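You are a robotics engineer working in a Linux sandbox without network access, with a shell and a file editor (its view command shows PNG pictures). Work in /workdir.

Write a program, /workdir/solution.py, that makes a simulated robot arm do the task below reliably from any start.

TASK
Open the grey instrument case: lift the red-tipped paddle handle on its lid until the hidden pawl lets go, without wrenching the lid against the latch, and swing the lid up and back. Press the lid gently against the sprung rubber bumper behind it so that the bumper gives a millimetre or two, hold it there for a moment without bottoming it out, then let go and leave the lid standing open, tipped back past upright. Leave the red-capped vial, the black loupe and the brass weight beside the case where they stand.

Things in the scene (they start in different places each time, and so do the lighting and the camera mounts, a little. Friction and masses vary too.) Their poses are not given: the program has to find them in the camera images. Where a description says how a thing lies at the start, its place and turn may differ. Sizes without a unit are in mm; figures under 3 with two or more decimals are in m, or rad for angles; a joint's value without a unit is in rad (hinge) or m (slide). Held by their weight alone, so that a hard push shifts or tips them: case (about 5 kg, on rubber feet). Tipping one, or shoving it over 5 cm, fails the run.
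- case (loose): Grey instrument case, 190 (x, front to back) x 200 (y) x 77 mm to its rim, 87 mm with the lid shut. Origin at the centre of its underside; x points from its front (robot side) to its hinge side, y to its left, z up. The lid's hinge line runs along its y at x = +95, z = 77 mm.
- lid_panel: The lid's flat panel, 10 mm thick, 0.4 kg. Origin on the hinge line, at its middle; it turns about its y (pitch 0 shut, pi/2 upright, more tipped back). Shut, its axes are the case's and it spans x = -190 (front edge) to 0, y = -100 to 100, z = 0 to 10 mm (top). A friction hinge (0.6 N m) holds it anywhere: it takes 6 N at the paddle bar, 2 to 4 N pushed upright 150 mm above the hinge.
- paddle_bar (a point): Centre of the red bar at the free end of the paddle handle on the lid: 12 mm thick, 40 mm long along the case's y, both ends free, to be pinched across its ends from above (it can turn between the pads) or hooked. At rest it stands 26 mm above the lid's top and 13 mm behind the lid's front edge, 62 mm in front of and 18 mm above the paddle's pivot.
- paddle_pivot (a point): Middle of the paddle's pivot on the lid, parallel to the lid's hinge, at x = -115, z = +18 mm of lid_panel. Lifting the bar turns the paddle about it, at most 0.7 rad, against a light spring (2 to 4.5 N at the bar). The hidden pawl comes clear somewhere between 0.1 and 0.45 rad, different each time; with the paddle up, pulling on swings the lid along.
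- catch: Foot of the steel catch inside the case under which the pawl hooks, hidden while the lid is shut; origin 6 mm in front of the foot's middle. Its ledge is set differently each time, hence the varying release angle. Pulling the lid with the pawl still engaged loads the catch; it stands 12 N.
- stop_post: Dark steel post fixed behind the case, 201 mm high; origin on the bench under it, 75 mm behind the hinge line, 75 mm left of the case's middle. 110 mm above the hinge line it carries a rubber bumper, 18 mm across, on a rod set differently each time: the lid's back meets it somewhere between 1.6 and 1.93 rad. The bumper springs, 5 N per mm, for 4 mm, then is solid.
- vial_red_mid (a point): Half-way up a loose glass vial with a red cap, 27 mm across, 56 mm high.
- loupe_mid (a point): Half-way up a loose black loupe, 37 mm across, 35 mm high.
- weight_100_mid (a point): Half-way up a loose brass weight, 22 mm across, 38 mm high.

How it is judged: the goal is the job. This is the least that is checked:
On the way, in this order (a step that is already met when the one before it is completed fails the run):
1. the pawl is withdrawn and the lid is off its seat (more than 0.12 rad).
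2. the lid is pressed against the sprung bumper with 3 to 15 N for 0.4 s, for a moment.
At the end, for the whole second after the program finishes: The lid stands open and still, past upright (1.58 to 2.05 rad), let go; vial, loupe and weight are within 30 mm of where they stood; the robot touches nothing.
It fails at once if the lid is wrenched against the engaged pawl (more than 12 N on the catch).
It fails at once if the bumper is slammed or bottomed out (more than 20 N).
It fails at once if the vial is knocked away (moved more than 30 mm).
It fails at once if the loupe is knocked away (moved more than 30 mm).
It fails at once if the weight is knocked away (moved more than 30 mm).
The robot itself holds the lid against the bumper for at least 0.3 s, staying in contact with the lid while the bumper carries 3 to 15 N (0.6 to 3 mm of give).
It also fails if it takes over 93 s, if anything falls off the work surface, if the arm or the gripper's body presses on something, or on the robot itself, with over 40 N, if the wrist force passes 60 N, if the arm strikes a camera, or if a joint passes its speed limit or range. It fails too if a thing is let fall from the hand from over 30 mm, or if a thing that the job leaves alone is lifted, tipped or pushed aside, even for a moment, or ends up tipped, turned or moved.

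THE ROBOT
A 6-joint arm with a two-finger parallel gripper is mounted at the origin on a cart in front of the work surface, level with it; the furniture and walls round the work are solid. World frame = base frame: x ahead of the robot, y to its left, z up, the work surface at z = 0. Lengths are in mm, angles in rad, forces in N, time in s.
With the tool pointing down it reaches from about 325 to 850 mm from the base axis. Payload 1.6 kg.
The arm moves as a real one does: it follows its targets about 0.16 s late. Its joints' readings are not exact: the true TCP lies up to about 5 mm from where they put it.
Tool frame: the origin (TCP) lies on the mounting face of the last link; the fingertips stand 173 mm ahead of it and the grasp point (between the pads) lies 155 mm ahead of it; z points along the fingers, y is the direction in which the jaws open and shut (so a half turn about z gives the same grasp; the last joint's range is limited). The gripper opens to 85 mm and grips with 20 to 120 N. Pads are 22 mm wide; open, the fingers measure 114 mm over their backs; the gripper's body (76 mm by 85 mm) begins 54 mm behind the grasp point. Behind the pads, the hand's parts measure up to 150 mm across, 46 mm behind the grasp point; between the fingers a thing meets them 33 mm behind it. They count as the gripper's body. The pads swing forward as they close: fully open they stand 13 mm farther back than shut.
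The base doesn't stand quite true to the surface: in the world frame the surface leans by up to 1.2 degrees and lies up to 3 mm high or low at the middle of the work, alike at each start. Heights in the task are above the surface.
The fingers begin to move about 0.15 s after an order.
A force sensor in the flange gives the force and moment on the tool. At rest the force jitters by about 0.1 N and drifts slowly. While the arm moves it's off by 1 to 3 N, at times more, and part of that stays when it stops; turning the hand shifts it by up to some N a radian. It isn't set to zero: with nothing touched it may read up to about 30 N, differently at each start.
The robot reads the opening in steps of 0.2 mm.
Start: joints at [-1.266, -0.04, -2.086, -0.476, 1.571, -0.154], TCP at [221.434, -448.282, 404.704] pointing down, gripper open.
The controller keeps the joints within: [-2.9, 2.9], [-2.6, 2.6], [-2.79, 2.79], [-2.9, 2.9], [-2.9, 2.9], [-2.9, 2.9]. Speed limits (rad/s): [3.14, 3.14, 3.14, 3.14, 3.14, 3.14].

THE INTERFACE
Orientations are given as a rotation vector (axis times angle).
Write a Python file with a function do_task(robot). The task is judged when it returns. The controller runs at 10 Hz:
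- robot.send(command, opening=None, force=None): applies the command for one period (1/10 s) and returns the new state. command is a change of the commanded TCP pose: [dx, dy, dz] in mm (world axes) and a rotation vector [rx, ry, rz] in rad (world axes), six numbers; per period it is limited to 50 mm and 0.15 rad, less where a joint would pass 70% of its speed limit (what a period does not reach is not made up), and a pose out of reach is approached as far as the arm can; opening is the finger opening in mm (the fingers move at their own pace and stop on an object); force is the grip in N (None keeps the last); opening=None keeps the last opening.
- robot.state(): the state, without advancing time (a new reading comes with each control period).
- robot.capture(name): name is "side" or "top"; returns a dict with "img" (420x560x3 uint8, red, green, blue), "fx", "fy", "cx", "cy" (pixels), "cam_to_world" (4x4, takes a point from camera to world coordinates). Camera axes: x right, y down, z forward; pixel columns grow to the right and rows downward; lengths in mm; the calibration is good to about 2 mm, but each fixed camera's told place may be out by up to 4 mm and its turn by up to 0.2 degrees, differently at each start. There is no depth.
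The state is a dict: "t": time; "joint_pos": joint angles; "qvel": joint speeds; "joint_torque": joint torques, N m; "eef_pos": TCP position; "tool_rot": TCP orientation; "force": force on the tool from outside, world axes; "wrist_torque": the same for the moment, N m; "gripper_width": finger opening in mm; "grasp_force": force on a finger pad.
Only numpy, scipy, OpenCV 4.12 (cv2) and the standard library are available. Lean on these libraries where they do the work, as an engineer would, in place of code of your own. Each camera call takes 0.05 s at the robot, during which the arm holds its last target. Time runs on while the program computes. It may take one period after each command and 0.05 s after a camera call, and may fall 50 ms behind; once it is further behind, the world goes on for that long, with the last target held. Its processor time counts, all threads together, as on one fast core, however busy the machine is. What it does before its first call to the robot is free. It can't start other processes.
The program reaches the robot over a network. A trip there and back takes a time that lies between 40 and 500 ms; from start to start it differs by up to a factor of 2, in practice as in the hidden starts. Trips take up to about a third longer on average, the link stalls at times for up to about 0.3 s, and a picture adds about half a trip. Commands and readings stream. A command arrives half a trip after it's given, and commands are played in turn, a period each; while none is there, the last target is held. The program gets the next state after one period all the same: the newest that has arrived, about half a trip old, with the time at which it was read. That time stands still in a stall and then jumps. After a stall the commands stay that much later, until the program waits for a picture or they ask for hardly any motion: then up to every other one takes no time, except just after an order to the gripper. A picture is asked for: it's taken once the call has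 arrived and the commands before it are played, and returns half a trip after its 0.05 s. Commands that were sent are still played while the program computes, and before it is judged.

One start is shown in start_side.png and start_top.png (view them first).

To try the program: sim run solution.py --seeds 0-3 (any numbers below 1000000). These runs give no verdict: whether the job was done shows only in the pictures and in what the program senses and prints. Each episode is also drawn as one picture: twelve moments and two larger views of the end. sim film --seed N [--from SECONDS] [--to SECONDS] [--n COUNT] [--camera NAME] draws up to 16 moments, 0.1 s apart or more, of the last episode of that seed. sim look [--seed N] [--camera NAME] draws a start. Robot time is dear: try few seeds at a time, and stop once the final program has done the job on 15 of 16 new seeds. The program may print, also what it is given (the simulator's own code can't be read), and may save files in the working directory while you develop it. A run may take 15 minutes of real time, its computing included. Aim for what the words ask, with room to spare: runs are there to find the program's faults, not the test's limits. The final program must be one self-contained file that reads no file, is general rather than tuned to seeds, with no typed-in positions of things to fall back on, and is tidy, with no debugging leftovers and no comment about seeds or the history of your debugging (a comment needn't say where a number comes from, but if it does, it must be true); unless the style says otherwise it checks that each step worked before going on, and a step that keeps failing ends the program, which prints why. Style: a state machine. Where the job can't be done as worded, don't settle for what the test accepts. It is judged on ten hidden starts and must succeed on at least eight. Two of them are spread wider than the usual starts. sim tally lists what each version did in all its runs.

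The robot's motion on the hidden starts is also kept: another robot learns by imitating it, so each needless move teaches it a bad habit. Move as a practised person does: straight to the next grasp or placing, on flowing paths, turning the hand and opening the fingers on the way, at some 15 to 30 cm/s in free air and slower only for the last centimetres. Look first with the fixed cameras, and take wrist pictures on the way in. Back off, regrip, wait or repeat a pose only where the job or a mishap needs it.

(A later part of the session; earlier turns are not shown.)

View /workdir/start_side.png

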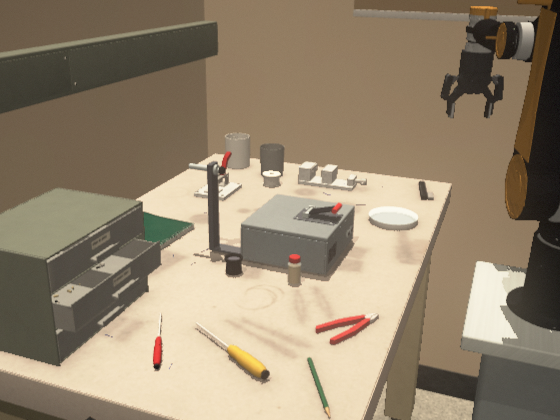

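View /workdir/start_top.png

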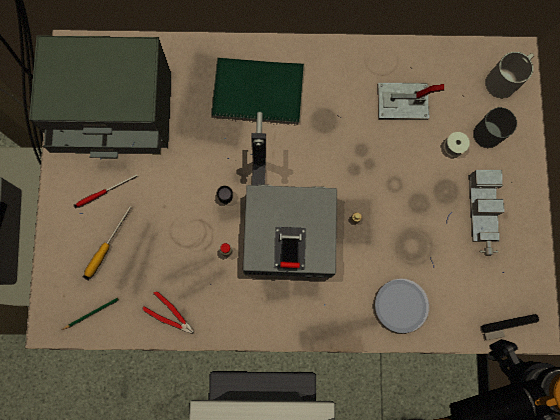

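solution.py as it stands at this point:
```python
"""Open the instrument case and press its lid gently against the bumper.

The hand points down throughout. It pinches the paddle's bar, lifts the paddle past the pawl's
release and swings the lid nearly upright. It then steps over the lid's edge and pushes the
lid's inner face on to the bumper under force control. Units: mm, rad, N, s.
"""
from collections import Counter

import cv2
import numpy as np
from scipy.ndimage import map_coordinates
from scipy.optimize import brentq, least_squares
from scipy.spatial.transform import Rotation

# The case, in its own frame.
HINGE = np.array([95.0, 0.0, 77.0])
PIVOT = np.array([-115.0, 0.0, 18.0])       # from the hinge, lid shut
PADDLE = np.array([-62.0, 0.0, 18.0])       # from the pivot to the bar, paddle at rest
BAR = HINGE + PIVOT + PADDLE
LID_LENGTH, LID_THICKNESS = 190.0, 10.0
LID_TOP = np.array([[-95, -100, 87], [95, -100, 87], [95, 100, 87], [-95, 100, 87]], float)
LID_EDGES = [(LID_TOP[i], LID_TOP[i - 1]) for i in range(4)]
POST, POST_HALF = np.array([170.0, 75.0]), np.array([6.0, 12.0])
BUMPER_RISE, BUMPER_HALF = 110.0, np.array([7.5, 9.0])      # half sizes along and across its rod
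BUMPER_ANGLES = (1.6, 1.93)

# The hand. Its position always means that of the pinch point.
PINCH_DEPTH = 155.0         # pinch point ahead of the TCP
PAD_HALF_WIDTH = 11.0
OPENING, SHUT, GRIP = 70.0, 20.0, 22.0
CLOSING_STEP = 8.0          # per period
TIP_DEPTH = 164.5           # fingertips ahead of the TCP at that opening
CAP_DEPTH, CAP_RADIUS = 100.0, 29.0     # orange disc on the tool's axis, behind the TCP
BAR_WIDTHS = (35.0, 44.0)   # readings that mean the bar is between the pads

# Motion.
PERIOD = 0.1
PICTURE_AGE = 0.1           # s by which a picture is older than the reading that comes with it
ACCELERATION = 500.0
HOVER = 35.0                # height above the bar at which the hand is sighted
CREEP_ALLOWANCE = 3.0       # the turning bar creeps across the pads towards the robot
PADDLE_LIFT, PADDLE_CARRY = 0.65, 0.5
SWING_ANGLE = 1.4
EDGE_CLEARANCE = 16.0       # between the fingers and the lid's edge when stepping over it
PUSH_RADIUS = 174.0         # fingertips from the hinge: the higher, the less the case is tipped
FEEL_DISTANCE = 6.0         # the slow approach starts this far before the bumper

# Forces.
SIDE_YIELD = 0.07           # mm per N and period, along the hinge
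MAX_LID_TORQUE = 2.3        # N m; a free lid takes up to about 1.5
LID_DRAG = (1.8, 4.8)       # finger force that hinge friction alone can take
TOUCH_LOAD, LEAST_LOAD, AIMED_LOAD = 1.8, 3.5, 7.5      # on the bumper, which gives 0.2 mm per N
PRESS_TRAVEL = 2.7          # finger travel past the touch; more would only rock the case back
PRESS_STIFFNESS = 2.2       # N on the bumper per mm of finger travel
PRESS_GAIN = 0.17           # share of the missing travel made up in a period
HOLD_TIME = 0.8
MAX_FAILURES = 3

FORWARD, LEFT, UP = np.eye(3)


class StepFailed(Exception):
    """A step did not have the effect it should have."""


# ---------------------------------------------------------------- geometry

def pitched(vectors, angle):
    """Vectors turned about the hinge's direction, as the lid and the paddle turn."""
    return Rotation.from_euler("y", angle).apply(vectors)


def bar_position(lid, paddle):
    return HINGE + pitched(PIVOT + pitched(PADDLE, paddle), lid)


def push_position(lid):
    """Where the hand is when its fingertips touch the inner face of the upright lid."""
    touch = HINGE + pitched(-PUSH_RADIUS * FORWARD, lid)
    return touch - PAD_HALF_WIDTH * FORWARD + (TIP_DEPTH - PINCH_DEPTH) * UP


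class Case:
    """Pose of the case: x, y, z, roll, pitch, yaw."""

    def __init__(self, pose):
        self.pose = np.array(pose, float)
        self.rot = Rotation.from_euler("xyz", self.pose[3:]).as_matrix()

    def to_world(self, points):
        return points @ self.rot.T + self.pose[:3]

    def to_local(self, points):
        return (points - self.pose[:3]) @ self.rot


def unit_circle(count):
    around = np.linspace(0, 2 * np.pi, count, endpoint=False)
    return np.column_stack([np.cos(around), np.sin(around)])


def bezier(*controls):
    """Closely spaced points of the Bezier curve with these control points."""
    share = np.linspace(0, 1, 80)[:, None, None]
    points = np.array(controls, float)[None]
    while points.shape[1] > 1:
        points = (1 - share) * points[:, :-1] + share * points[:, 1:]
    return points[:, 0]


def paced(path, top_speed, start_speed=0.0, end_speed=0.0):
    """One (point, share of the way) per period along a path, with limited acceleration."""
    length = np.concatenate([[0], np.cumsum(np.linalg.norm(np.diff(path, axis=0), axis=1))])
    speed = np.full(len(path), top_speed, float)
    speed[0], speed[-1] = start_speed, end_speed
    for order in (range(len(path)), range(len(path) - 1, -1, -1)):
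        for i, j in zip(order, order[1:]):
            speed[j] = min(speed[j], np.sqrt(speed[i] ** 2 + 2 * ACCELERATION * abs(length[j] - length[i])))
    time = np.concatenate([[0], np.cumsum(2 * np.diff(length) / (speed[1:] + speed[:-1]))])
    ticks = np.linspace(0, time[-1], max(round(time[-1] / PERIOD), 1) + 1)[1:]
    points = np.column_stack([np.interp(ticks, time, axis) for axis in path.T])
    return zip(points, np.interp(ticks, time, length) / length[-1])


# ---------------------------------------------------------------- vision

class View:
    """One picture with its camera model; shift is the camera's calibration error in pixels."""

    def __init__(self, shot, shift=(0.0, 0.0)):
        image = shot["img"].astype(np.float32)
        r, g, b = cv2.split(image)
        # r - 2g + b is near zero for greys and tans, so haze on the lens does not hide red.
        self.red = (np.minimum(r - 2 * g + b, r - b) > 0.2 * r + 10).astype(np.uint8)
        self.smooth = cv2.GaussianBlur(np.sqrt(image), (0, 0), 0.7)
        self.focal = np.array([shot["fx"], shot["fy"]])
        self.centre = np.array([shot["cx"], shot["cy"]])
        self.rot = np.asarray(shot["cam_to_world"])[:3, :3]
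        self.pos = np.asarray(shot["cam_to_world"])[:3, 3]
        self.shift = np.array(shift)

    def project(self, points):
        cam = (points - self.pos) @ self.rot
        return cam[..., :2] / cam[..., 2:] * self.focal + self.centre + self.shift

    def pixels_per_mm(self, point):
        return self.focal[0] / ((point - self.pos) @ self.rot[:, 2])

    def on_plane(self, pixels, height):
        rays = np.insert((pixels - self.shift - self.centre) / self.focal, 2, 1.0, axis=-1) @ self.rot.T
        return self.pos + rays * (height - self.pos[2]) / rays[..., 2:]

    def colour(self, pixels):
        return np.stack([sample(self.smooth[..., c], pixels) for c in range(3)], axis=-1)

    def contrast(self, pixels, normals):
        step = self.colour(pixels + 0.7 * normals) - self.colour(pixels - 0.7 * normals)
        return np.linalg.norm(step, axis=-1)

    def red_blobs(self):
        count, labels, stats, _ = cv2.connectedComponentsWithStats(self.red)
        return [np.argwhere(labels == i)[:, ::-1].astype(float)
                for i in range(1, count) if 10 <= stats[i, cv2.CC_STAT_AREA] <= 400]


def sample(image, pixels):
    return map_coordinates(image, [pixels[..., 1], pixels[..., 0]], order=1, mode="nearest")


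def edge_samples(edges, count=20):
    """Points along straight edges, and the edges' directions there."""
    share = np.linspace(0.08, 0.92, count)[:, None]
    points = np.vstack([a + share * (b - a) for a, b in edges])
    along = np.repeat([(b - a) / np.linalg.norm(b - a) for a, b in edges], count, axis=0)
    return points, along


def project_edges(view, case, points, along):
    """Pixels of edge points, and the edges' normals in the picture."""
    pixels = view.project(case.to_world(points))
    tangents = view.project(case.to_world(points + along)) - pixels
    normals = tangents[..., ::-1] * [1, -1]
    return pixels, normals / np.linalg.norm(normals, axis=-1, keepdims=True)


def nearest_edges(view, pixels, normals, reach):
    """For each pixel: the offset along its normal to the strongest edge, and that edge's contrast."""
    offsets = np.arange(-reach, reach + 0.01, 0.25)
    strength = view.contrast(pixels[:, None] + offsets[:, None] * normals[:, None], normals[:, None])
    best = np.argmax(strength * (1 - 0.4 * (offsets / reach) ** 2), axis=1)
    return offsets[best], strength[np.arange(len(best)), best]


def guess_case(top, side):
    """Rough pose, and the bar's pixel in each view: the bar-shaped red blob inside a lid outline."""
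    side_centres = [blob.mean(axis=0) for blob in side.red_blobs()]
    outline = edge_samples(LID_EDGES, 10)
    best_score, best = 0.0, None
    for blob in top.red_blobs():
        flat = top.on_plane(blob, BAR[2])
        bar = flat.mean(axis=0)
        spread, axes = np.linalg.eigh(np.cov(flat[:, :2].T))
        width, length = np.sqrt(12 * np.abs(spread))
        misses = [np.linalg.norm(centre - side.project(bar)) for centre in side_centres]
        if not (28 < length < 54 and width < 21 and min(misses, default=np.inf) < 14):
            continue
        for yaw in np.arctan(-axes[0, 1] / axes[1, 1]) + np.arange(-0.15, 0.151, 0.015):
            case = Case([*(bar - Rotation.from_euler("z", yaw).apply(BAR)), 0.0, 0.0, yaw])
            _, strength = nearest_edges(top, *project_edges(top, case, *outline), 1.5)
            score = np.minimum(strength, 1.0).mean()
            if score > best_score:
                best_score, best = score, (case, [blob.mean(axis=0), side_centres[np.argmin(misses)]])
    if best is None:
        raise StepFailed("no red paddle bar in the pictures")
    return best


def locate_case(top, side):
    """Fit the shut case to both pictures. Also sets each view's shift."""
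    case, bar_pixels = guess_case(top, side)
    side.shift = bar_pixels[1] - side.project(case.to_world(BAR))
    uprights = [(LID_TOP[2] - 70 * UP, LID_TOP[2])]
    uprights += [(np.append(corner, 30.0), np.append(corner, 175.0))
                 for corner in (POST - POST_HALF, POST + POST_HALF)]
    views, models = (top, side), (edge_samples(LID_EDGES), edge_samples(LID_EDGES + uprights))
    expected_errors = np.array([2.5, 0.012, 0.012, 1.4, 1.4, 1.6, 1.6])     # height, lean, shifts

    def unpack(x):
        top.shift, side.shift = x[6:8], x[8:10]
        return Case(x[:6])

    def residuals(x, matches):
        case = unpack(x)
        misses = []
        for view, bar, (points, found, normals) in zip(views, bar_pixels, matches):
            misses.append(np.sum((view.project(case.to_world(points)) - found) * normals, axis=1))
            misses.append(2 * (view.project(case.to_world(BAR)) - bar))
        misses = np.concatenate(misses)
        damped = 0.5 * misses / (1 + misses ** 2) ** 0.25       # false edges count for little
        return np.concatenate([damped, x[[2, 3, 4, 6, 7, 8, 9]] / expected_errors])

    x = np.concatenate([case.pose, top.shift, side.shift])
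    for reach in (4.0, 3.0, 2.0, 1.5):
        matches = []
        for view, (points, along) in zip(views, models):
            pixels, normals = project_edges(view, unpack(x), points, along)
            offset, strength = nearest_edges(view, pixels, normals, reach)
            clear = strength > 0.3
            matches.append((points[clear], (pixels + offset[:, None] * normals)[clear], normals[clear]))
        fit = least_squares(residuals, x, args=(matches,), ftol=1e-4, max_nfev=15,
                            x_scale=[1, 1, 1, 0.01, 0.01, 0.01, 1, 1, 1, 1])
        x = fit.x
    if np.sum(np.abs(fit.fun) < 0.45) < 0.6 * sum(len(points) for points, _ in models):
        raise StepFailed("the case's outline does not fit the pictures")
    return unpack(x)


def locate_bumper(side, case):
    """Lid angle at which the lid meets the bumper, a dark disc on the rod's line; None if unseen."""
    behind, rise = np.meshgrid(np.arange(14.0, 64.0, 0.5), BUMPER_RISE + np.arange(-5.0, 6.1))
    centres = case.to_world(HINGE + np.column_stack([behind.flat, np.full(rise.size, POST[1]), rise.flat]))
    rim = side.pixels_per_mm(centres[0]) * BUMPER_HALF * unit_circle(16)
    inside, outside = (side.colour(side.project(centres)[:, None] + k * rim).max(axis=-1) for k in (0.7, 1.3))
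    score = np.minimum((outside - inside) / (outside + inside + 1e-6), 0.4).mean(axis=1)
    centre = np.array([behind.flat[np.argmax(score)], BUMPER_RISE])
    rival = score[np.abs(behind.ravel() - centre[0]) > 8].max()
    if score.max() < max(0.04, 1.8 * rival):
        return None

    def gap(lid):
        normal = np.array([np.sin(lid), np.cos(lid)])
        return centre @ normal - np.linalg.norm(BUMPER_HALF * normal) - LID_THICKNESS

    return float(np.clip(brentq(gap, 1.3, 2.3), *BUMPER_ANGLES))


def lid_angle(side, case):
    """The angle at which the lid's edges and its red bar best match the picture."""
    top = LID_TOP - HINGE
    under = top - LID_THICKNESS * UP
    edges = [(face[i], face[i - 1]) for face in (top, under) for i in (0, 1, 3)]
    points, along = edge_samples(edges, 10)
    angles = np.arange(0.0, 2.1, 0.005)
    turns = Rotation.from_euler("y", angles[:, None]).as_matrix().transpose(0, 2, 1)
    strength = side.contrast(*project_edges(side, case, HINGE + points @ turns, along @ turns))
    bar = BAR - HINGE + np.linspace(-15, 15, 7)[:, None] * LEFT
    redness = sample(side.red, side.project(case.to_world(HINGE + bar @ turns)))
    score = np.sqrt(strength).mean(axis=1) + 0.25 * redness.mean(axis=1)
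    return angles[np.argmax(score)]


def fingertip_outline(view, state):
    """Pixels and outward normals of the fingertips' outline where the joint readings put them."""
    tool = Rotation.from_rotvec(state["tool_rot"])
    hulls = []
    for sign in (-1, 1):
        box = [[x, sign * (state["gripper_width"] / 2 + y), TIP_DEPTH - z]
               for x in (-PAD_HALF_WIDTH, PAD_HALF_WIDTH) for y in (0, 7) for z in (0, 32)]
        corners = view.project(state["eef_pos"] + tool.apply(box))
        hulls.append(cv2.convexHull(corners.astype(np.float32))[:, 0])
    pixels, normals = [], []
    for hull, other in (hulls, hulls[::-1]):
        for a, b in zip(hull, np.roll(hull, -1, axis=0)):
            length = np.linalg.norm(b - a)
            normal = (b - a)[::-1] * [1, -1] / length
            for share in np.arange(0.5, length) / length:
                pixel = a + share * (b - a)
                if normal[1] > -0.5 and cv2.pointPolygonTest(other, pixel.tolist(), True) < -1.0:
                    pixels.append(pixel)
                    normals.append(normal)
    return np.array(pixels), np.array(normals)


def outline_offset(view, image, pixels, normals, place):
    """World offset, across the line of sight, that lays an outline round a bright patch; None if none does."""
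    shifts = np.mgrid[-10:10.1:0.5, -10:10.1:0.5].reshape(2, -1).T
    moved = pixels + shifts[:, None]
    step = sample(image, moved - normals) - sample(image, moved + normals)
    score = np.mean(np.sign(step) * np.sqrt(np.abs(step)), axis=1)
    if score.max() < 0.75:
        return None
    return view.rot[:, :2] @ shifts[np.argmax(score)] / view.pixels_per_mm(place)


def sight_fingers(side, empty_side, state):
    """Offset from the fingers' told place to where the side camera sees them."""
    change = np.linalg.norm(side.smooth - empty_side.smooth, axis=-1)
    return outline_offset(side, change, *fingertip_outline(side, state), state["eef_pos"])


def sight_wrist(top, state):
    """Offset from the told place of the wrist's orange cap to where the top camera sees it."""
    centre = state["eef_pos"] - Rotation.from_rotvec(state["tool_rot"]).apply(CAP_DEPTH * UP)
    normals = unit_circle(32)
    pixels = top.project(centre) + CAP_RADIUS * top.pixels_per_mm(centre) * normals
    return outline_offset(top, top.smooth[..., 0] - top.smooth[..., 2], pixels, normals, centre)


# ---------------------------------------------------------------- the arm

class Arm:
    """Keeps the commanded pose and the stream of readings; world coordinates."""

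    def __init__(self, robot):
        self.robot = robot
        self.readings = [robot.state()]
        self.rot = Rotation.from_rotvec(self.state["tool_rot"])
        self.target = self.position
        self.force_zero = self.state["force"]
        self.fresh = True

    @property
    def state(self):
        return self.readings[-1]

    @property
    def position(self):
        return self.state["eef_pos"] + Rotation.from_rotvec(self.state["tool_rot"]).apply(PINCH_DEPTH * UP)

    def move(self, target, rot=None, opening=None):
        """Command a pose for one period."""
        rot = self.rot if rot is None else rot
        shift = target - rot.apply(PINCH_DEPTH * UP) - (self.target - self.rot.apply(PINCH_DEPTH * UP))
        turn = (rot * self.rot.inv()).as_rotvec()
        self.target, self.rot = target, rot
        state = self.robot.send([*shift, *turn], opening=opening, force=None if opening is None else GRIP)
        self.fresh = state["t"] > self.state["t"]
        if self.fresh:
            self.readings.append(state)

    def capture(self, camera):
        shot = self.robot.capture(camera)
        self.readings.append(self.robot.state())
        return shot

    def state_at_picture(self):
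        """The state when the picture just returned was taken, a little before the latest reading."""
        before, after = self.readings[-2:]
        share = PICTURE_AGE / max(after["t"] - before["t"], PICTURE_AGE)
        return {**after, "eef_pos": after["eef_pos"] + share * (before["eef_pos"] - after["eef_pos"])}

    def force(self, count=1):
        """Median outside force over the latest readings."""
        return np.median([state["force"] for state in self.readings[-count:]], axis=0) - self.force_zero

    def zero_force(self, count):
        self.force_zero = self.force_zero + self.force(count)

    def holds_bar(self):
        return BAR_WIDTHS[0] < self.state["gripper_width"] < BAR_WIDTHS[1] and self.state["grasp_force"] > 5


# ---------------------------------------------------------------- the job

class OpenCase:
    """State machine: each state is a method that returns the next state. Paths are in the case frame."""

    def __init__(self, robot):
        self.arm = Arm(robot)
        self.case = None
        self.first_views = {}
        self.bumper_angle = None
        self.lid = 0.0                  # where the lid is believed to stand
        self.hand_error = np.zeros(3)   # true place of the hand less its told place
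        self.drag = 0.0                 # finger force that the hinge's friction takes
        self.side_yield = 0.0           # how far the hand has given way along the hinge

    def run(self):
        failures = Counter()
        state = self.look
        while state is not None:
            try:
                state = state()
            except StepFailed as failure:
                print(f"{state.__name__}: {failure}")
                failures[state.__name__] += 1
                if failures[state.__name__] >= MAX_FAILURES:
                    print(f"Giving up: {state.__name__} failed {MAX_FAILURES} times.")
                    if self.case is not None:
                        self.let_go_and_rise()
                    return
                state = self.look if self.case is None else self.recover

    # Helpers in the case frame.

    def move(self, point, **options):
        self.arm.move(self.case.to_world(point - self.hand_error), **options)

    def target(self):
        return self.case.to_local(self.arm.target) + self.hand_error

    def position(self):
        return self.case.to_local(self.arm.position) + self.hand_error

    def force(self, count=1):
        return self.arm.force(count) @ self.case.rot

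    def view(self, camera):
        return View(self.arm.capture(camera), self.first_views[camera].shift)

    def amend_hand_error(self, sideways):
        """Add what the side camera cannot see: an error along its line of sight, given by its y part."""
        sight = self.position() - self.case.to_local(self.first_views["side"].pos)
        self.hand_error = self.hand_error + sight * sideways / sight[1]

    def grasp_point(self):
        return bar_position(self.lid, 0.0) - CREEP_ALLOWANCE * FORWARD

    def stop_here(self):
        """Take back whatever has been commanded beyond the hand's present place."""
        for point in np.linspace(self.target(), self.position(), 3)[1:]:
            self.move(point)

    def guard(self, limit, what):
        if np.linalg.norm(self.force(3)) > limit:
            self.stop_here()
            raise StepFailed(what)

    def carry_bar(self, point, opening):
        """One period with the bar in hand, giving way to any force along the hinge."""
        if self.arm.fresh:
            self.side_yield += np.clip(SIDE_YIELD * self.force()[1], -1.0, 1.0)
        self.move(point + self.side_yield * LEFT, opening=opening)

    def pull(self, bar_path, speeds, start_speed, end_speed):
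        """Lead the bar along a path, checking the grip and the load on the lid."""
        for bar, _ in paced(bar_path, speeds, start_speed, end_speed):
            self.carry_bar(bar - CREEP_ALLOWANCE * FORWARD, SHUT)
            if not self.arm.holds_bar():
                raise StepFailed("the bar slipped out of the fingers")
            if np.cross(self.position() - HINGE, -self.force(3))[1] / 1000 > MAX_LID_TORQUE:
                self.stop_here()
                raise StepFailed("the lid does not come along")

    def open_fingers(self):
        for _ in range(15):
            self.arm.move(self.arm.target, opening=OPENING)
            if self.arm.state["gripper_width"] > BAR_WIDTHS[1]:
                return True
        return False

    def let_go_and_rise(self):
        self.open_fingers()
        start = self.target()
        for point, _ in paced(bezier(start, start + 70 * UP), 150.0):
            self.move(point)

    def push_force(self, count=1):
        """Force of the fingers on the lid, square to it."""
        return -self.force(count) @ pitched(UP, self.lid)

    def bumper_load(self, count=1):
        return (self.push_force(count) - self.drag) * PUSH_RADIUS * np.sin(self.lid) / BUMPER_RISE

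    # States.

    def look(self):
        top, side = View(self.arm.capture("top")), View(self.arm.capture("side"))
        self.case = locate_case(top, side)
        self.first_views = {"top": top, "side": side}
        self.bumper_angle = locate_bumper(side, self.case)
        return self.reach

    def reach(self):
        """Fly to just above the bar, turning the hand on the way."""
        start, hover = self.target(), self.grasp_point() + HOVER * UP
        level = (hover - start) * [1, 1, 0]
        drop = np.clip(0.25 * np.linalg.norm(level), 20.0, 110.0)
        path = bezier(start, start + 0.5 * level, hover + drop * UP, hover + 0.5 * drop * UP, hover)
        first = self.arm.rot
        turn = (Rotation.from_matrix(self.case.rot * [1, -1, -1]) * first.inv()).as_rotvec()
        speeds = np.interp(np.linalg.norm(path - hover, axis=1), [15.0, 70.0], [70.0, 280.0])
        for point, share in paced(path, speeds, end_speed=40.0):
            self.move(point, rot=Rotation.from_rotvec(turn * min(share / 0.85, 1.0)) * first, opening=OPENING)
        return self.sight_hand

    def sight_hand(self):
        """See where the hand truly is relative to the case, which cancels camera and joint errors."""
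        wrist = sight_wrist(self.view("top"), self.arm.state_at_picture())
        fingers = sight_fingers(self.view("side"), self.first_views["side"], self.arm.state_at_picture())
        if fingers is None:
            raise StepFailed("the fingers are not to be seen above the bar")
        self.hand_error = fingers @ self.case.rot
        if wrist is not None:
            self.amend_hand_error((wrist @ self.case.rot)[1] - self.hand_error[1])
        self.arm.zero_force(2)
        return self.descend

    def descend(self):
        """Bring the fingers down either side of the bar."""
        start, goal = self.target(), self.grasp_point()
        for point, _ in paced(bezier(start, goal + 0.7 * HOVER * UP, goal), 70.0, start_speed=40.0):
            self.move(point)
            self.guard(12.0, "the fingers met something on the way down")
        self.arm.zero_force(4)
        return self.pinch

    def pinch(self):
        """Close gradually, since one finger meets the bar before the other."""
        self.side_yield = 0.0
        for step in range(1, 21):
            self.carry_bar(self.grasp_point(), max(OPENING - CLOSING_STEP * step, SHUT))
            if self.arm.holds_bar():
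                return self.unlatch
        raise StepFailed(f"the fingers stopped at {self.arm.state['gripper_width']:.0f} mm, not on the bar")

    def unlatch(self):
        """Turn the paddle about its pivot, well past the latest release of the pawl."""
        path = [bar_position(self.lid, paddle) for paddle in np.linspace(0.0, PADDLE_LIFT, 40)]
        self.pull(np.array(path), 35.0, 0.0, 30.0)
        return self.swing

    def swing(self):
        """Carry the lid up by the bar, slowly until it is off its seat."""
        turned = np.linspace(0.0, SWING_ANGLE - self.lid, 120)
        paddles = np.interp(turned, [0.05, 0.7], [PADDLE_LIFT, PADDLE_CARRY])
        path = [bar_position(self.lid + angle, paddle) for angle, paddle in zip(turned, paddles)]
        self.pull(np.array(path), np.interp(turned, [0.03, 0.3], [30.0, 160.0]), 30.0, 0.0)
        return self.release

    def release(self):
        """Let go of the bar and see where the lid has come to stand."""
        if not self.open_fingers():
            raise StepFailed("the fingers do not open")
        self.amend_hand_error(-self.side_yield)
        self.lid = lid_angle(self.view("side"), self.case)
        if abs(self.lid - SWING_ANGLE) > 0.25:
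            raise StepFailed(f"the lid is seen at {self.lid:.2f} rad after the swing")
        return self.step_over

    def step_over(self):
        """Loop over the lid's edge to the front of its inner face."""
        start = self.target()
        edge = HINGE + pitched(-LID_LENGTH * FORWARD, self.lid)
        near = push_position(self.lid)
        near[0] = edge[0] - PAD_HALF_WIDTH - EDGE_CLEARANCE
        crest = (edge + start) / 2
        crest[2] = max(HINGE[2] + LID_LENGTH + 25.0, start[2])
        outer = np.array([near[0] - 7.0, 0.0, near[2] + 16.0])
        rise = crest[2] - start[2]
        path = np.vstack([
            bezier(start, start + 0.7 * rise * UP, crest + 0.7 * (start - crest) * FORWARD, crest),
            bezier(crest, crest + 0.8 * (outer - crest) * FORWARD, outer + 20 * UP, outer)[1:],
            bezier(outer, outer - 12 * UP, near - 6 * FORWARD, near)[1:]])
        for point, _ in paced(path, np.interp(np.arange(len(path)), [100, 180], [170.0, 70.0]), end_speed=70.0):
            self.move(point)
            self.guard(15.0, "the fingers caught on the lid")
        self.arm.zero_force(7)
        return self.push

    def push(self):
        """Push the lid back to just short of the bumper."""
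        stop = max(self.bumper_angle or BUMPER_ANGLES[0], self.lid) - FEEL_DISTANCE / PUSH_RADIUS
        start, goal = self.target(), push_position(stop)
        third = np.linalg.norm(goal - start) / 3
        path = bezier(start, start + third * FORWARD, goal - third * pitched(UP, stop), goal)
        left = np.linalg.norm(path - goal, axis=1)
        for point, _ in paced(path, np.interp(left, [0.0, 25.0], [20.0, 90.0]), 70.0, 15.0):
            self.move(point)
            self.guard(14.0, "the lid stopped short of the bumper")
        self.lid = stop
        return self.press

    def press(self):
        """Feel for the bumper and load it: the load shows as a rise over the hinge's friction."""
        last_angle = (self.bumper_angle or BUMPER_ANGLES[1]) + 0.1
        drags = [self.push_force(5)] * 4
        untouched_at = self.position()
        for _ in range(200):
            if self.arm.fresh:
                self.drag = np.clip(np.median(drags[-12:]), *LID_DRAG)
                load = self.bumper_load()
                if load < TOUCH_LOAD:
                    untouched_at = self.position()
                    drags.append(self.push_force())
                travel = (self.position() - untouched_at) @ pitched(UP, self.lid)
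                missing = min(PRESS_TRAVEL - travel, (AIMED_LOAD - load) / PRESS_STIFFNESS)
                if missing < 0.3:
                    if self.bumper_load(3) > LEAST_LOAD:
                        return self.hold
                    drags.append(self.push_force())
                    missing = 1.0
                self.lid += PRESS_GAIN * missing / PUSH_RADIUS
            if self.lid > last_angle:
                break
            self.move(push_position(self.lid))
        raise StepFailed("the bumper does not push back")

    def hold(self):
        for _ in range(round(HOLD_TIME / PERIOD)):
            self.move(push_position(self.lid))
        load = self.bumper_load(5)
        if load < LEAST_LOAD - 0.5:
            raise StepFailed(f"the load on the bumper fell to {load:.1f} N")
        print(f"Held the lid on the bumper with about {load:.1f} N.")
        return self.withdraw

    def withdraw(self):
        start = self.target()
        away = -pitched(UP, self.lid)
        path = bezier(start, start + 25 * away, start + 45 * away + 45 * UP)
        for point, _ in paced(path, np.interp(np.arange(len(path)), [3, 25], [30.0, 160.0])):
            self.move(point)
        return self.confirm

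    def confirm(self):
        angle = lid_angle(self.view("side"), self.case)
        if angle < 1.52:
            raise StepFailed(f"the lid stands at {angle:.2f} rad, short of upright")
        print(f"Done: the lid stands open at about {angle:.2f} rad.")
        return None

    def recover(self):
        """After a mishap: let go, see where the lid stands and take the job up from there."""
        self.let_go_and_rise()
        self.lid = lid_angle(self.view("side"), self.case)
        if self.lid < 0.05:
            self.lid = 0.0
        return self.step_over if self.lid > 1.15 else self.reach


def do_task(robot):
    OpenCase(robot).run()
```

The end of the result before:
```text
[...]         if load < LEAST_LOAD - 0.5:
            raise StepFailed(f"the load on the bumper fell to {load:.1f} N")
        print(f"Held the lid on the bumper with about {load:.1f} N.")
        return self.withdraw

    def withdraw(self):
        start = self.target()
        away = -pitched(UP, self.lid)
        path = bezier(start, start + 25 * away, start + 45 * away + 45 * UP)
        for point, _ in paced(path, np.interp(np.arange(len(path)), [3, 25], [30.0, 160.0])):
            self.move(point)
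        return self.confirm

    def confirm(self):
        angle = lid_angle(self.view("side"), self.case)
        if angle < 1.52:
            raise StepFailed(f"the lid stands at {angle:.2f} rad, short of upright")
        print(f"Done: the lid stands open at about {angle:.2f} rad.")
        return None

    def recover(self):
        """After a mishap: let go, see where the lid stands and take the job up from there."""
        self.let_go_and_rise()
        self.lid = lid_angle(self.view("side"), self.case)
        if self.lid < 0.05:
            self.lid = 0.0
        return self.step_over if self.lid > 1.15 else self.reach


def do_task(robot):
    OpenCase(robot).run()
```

```bash
cd /workdir; python3 - <<'E'
s=open('solution.py').read()
def rep(a,b):
    global s
    assert s.count(a)==1,a
    s=s.replace(a,b)
rep("up to about 1.5","up to about 1.7")
rep("more would only rock the case back","more rocks the case on its feet")
rep("BUMPER_RISE, BUMPER_HALF = 110.0, np.array([7.5, 9.0])      # half sizes along and across its rod","BUMPER_RISE = 110.0                         # above the hinge\nBUMPER_HALF = np.array([7.5, 9.0])          # half sizes along and across its rod")
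rep("PADDLE_LIFT, PADDLE_CARRY = 0.65, 0.5\n","PADDLE_LIFT = 0.65          # between the pawl's latest release and the paddle's stop\nPADDLE_CARRY = 0.5          # while swinging: the paddle can give either way\n")
rep('''                    drags.append(self.push_force())
                    missing = 1.0''','''                    drags.append(self.push_force())     # too weak for the bumper: count it as friction
                    missing = 1.0''')
rep('''        for point, _ in paced(path, np.interp(np.arange(len(path)), [100, 180], [170.0, 70.0]), end_speed=70.0):''','''        speeds = np.interp(np.linalg.norm(path - near, axis=1), [15.0, 50.0], [70.0, 170.0])
        for point, _ in paced(path, speeds, end_speed=70.0):''')
rep('''        for point, _ in paced(path, np.interp(np.arange(len(path)), [3, 25], [30.0, 160.0])):''','''        speeds = np.interp(np.linalg.norm(path - start, axis=1), [2.0, 16.0], [30.0, 160.0])
        for point, _ in paced(path, speeds):''')
rep('''    def withdraw(self):
''','''    def withdraw(self):
        """Ease off the lid, which its friction hinge then holds, and lift clear."""
''')
open('solution.py','w').write(s)
E
sim run solution.py --seeds 2000-2007 | grep -v "printed"
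```

```text
seed 2000: ran (16.52 s, 0.05 s of it while the program computed)
  peaks (forces smoothed over 0.04 s; joint_speed as a share of its limit): {'wrist_N': 9.49, 'joint_speed': 0.2}
    Held the lid on the bumper with about 6.4 N.
    Done: the lid stands open at about 1.70 rad.
seed 2001: ran (16.53 s, 0.05 s of it while the program computed)
  peaks (forces smoothed over 0.04 s; joint_speed as a share of its limit): {'wrist_N': 19.8, 'joint_speed': 0.21}
    Held the lid on the bumper with about 6.3 N.
    Done: the lid stands open at about 1.72 rad.
seed 2002: ran (16.35 s, 0.05 s of it while the program computed)
  peaks (forces smoothed over 0.04 s; joint_speed as a share of its limit): {'wrist_N': 11.07, 'joint_speed': 0.23}
    Held the lid on the bumper with about 6.2 N.
    Done: the lid stands open at about 1.60 rad.
seed 2003: ran (16.7 s, 0.05 s of it while the program computed)
  peaks (forces smoothed over 0.04 s; joint_speed as a share of its limit): {'wrist_N': 17.28, 'joint_speed': 0.28}
    Held the lid on the bumper with about 6.3 N.
    Done: the lid stands open at about 1.67 rad.
seed 2004: ran (16.2 s)
  peaks (forces smoothed over 0.04 s; joint_speed as a share of its limit): {'wrist_N': 8.38, 'joint_speed': 0.22}
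    Held the lid on the bumper with about 6.1 N.
    Done: the lid stands open at about 1.65 rad.
seed 2005: ran (16.16 s)
  peaks (forces smoothed over 0.04 s; joint_speed as a share of its limit): {'wrist_N': 10.05, 'joint_speed': 0.23}
    Held the lid on the bumper with about 6.3 N.
    Done: the lid stands open at about 1.79 rad.
seed 2006: ran (16.2 s)
  peaks (forces smoothed over 0.04 s; joint_speed as a share of its limit): {'wrist_N': 12.1, 'joint_speed': 0.24}
    Held the lid on the bumper with about 5.8 N.
    Done: the lid stands open at about 1.82 rad.
seed 2007: ran (16.83 s, 0.05 s of it while the program computed)
  peaks (forces smoothed over 0.04 s; joint_speed as a share of its limit): {'wrist_N': 11.37, 'joint_speed': 0.22}
    Held the lid on the bumper with about 5.9 N.
    Done: the lid stands open at about 1.79 rad.
seed 2000 drawn, picture: /workdir/pics/film_37_2000.png
seed 2001 drawn, picture: /workdir/pics/film_37_2001.png
seed 2002 drawn, picture: /workdir/pics/film_37_2002.png
seed 2003 drawn, picture: /workdir/pics/film_37_2003.png
seed 2004 drawn, picture: /workdir/pics/film_37_2004.png
seed 2005 drawn, picture: /workdir/pics/film_37_2005.png
seed 2006 drawn, picture: /workdir/pics/film_37_2006.png
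seed 2007 drawn, picture: /workdir/pics/film_37_2007.png
8 run
```

```bash
cd /workdir; sim run solution.py --seeds 2008-2015 | grep -v -E "printed|drawn"; sim tally | tail -4; python3 - <<'E'
import cv2,glob,numpy as np
T=[]
for s in range(2000,2016):
    im=cv2.imread(glob.glob('pics/film_*_%d.png'%s)[0])[675:,600:]
    t=cv2.resize(im[60:340,170:450],(450,450),interpolation=cv2.INTER_CUBIC); cv2.putText(t,str(s),(5,20),0,.7,(0,255,255),2); T.append(t)
cv2.imwrite('dev/z.png',np.vstack([np.hstack(T[i:i+4]) for i in range(0,16,4)]))
E
```

View /workdir/dev/z.png

View /workdir/pics/film_37_2002.png

```text
seed 2008: ran (23.7 s, 0.05 s of it while the program computed)
  peaks (forces smoothed over 0.04 s; joint_speed as a share of its limit): {'wrist_N': 16.36, 'joint_speed': 0.23}
    Held the lid on the bumper with about 6.5 N.
    Done: the lid stands open at about 1.84 rad.
seed 2009: ran (16.87 s, 0.05 s of it while the program computed)
  peaks (forces smoothed over 0.04 s; joint_speed as a share of its limit): {'wrist_N': 10.72, 'joint_speed': 0.28}
    Held the lid on the bumper with about 5.5 N.
    Done: the lid stands open at about 1.68 rad.
seed 2010: ran (16.95 s, 0.05 s of it while the program computed)
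  peaks (forces smoothed over 0.04 s; joint_speed as a share of its limit): {'wrist_N': 10.81, 'joint_speed': 0.22}
    Held the lid on the bumper with about 5.8 N.
    Done: the lid stands open at about 1.76 rad.
seed 2011: ran (16.13 s, 0.05 s of it while the program computed)
  peaks (forces smoothed over 0.04 s; joint_speed as a share of its limit): {'wrist_N': 12.41, 'joint_speed': 0.22}
    Held the lid on the bumper with about 5.5 N.
    Done: the lid stands open at about 1.74 rad.
seed 2012: ran (15.98 s)
  peaks (forces smoothed over 0.04 s; joint_speed as a share of its limit): {'wrist_N': 10.53, 'joint_speed': 0.2}
    Held the lid on the bumper with about 5.9 N.
    Done: the lid stands open at about 1.84 rad.
seed 2013: ran (16.28 s)
  peaks (forces smoothed over 0.04 s; joint_speed as a share of its limit): {'wrist_N': 12.99, 'joint_speed': 0.43}
    Held the lid on the bumper with about 5.8 N.
    Done: the lid stands open at about 1.78 rad.
seed 2014: ran (16.09 s, 0.05 s of it while the program computed)
  peaks (forces smoothed over 0.04 s; joint_speed as a share of its limit): {'wrist_N': 11.12, 'joint_speed': 0.23}
    Held the lid on the bumper with about 5.1 N.
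    Done: the lid stands open at about 1.90 rad.
seed 2015: ran (16.3 s)
  peaks (forces smoothed over 0.04 s; joint_speed as a share of its limit): {'wrist_N': 13.1, 'joint_speed': 0.2}
    Held the lid on the bumper with about 6.7 N.
    Done: the lid stands open at about 1.66 rad.
8 run
version 8, dev/logged.py: 6 runs, on seeds 100-105; peak wrist force 38 N, highest fall 0 mm, largest shift of a thing to be left alone 0 mm
version 9, dev/logged.py: 2 runs, on seeds 101,103; peak wrist force 36 N, highest fall 0 mm, largest shift of a thing to be left alone 0 mm
version 10, dev/logged.py: 3 runs, on seeds 101,103,105; peak wrist force 20 N, highest fall 0 mm, largest shift of a thing to be left alone 0 mm
version 11, solution.py as it stands: 16 runs, on seeds 2000-2015; peak wrist force 20 N, highest fall 0 mm, largest shift of a thing to be left alone 0 mm
```

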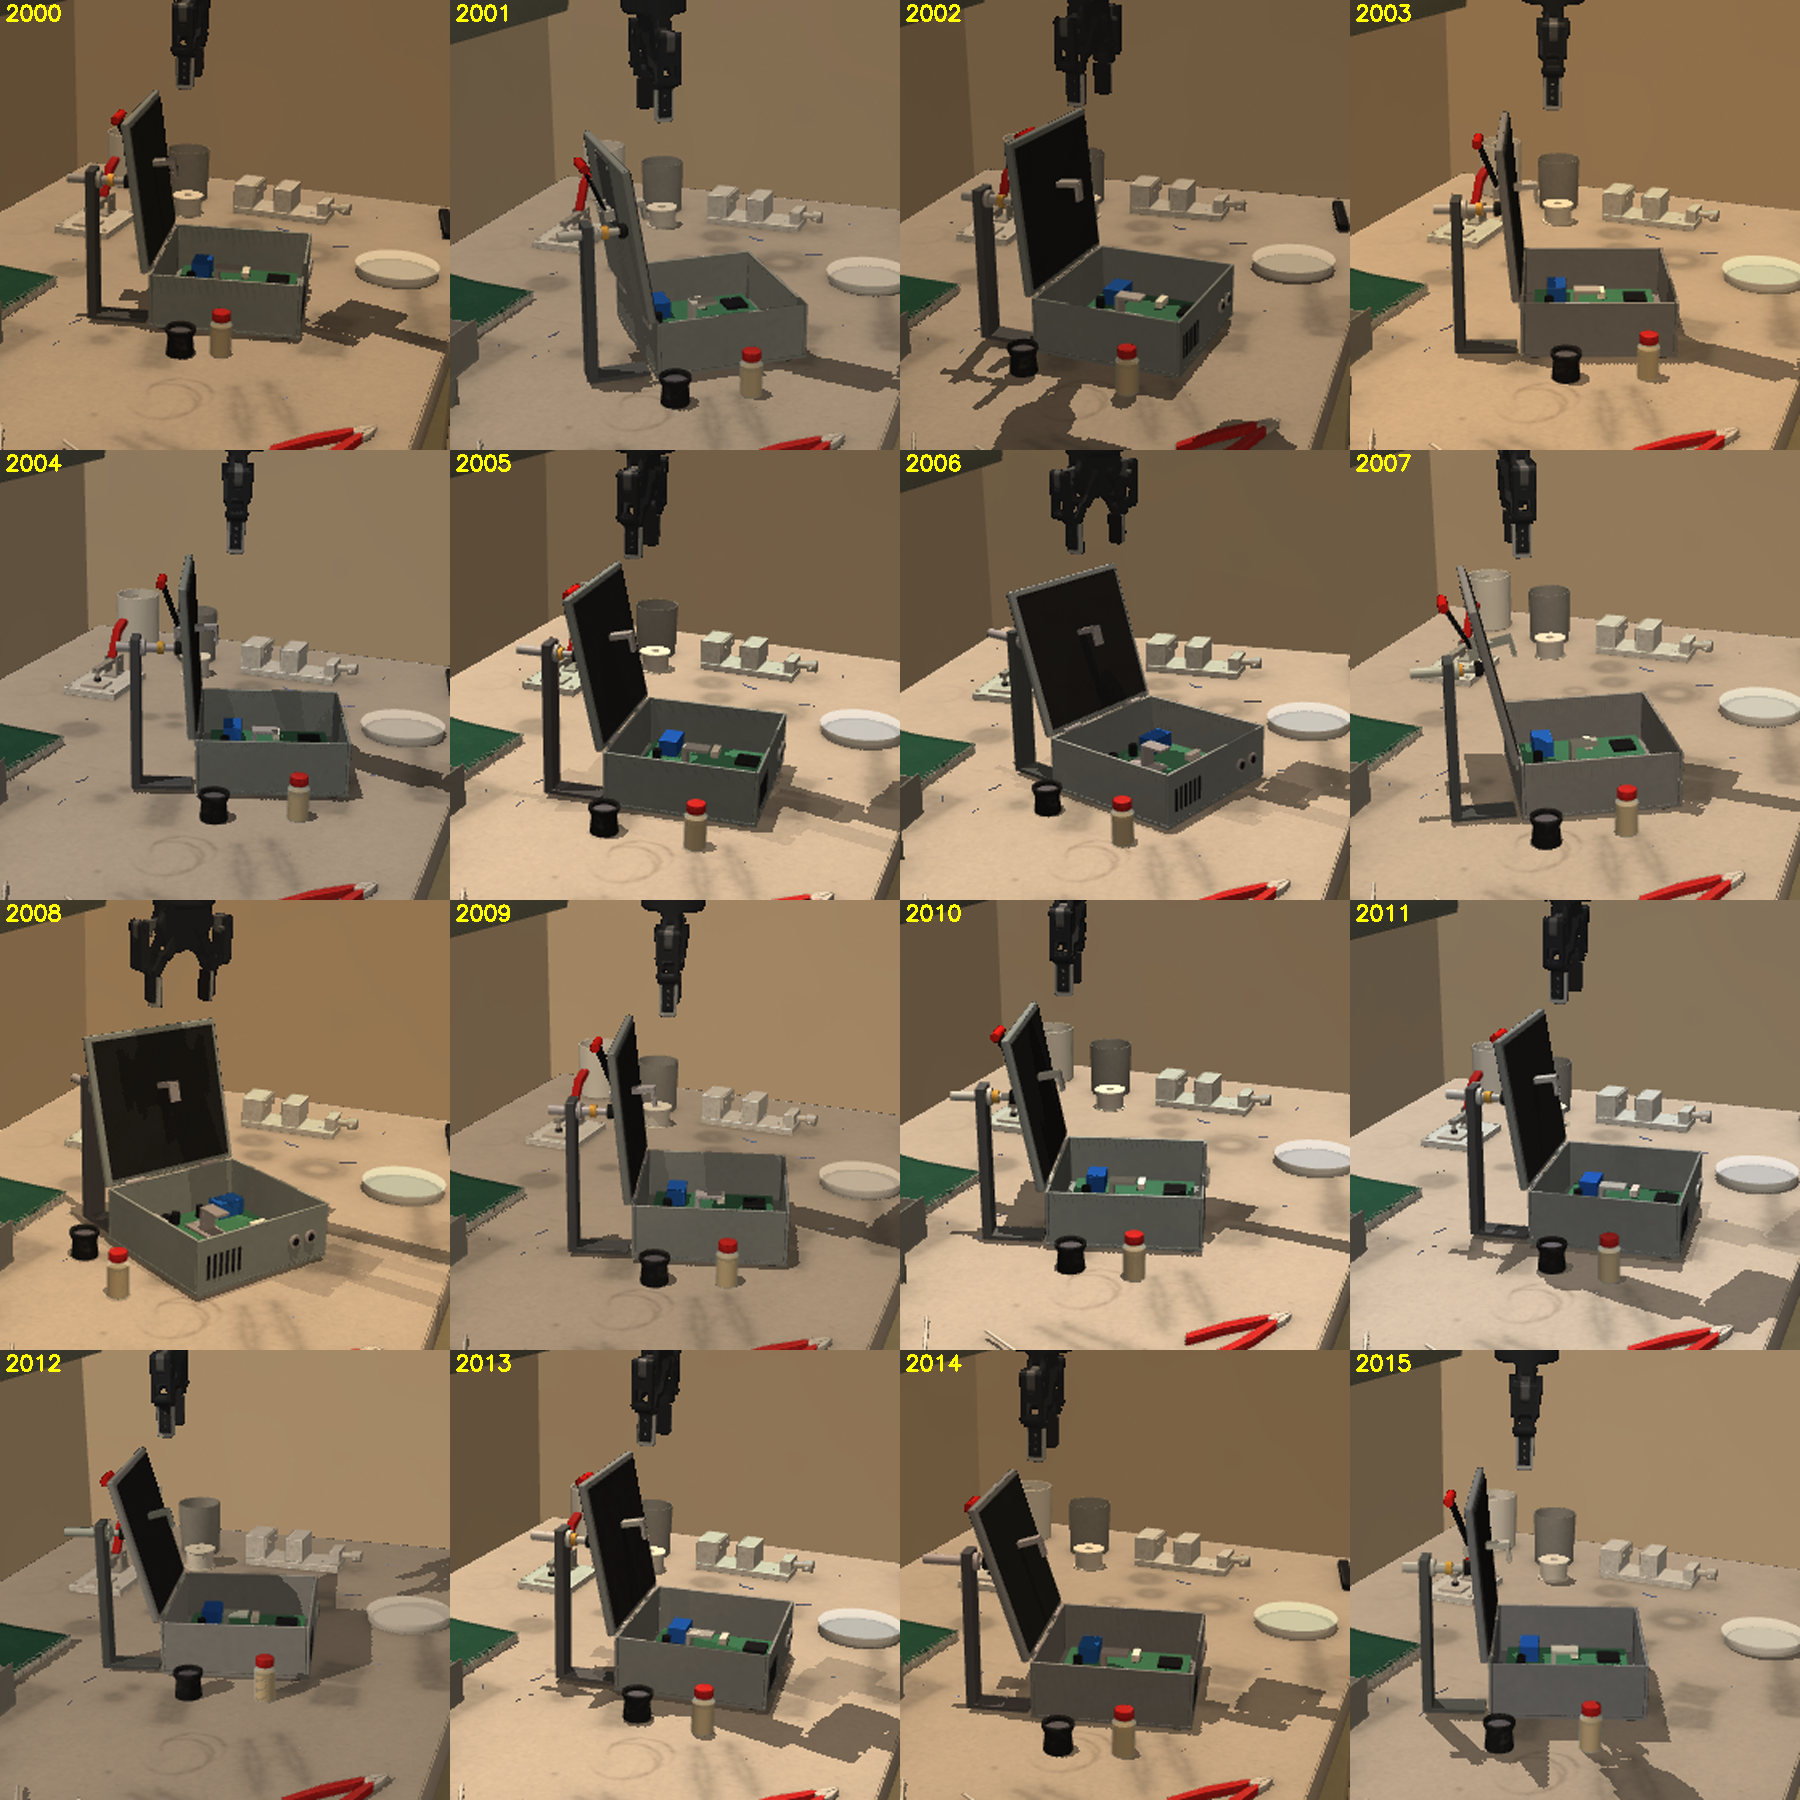

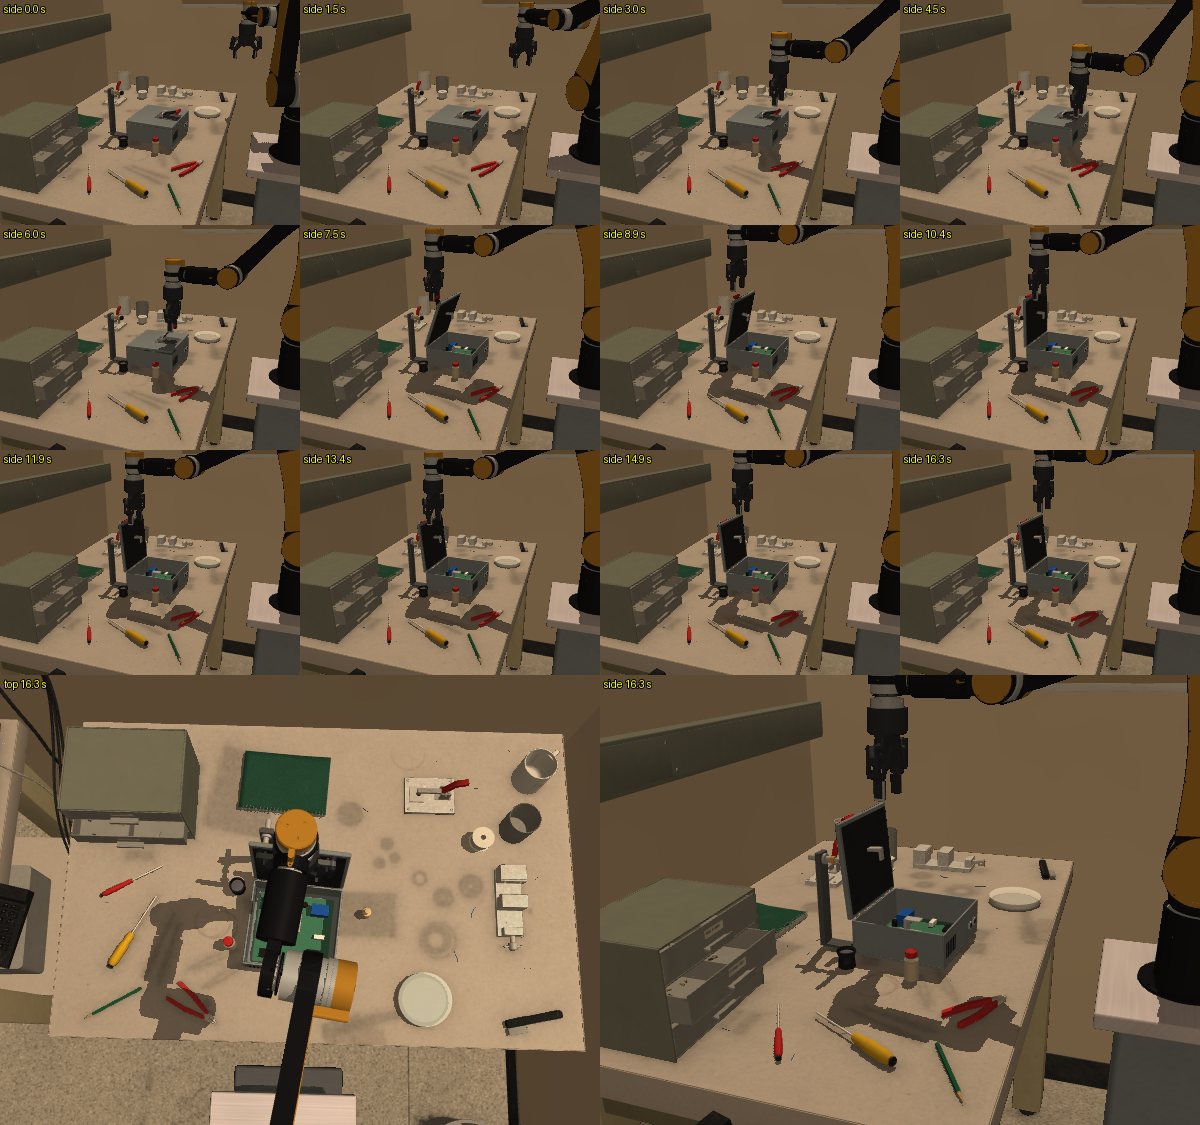

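```bash
cd /workdir; for a in "2008 0" "2008 12" "2008 17" "2008 20.8" "2014 10.5" "2014 13.6" "2007 10.5" "2007 14.2"; do set -- $a; sim film --seed $1 --from $2 --to $2 --n 1 --camera side; done | awk '{print $2}' > dev/l.txt; python3 - <<'E'
import cv2,numpy as np
T=[cv2.resize(cv2.imread(f.strip())[70:320,180:430],(450,450),interpolation=cv2.INTER_CUBIC) for f in open('dev/l.txt')]
cv2.imwrite('dev/z.png',np.vstack([np.hstack(T[:4]),np.hstack(T[4:])]))
E
grep -n -i -E "seed|open\(|pickle" solution.py
```

View /workdir/dev/z.png

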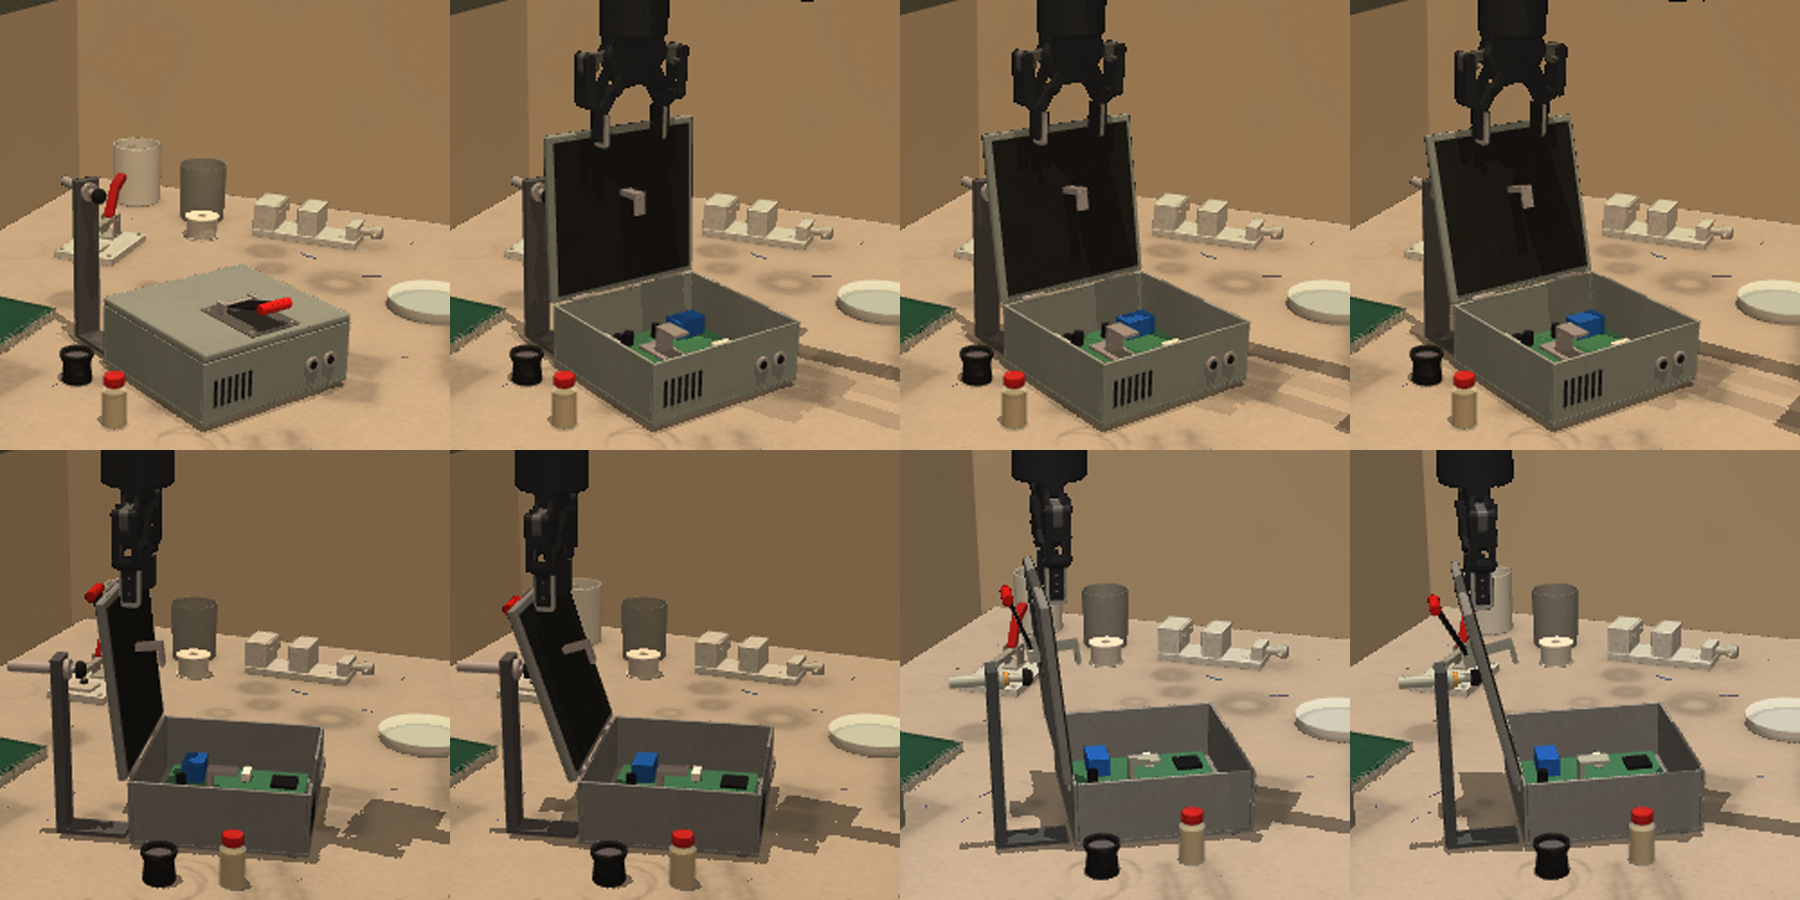

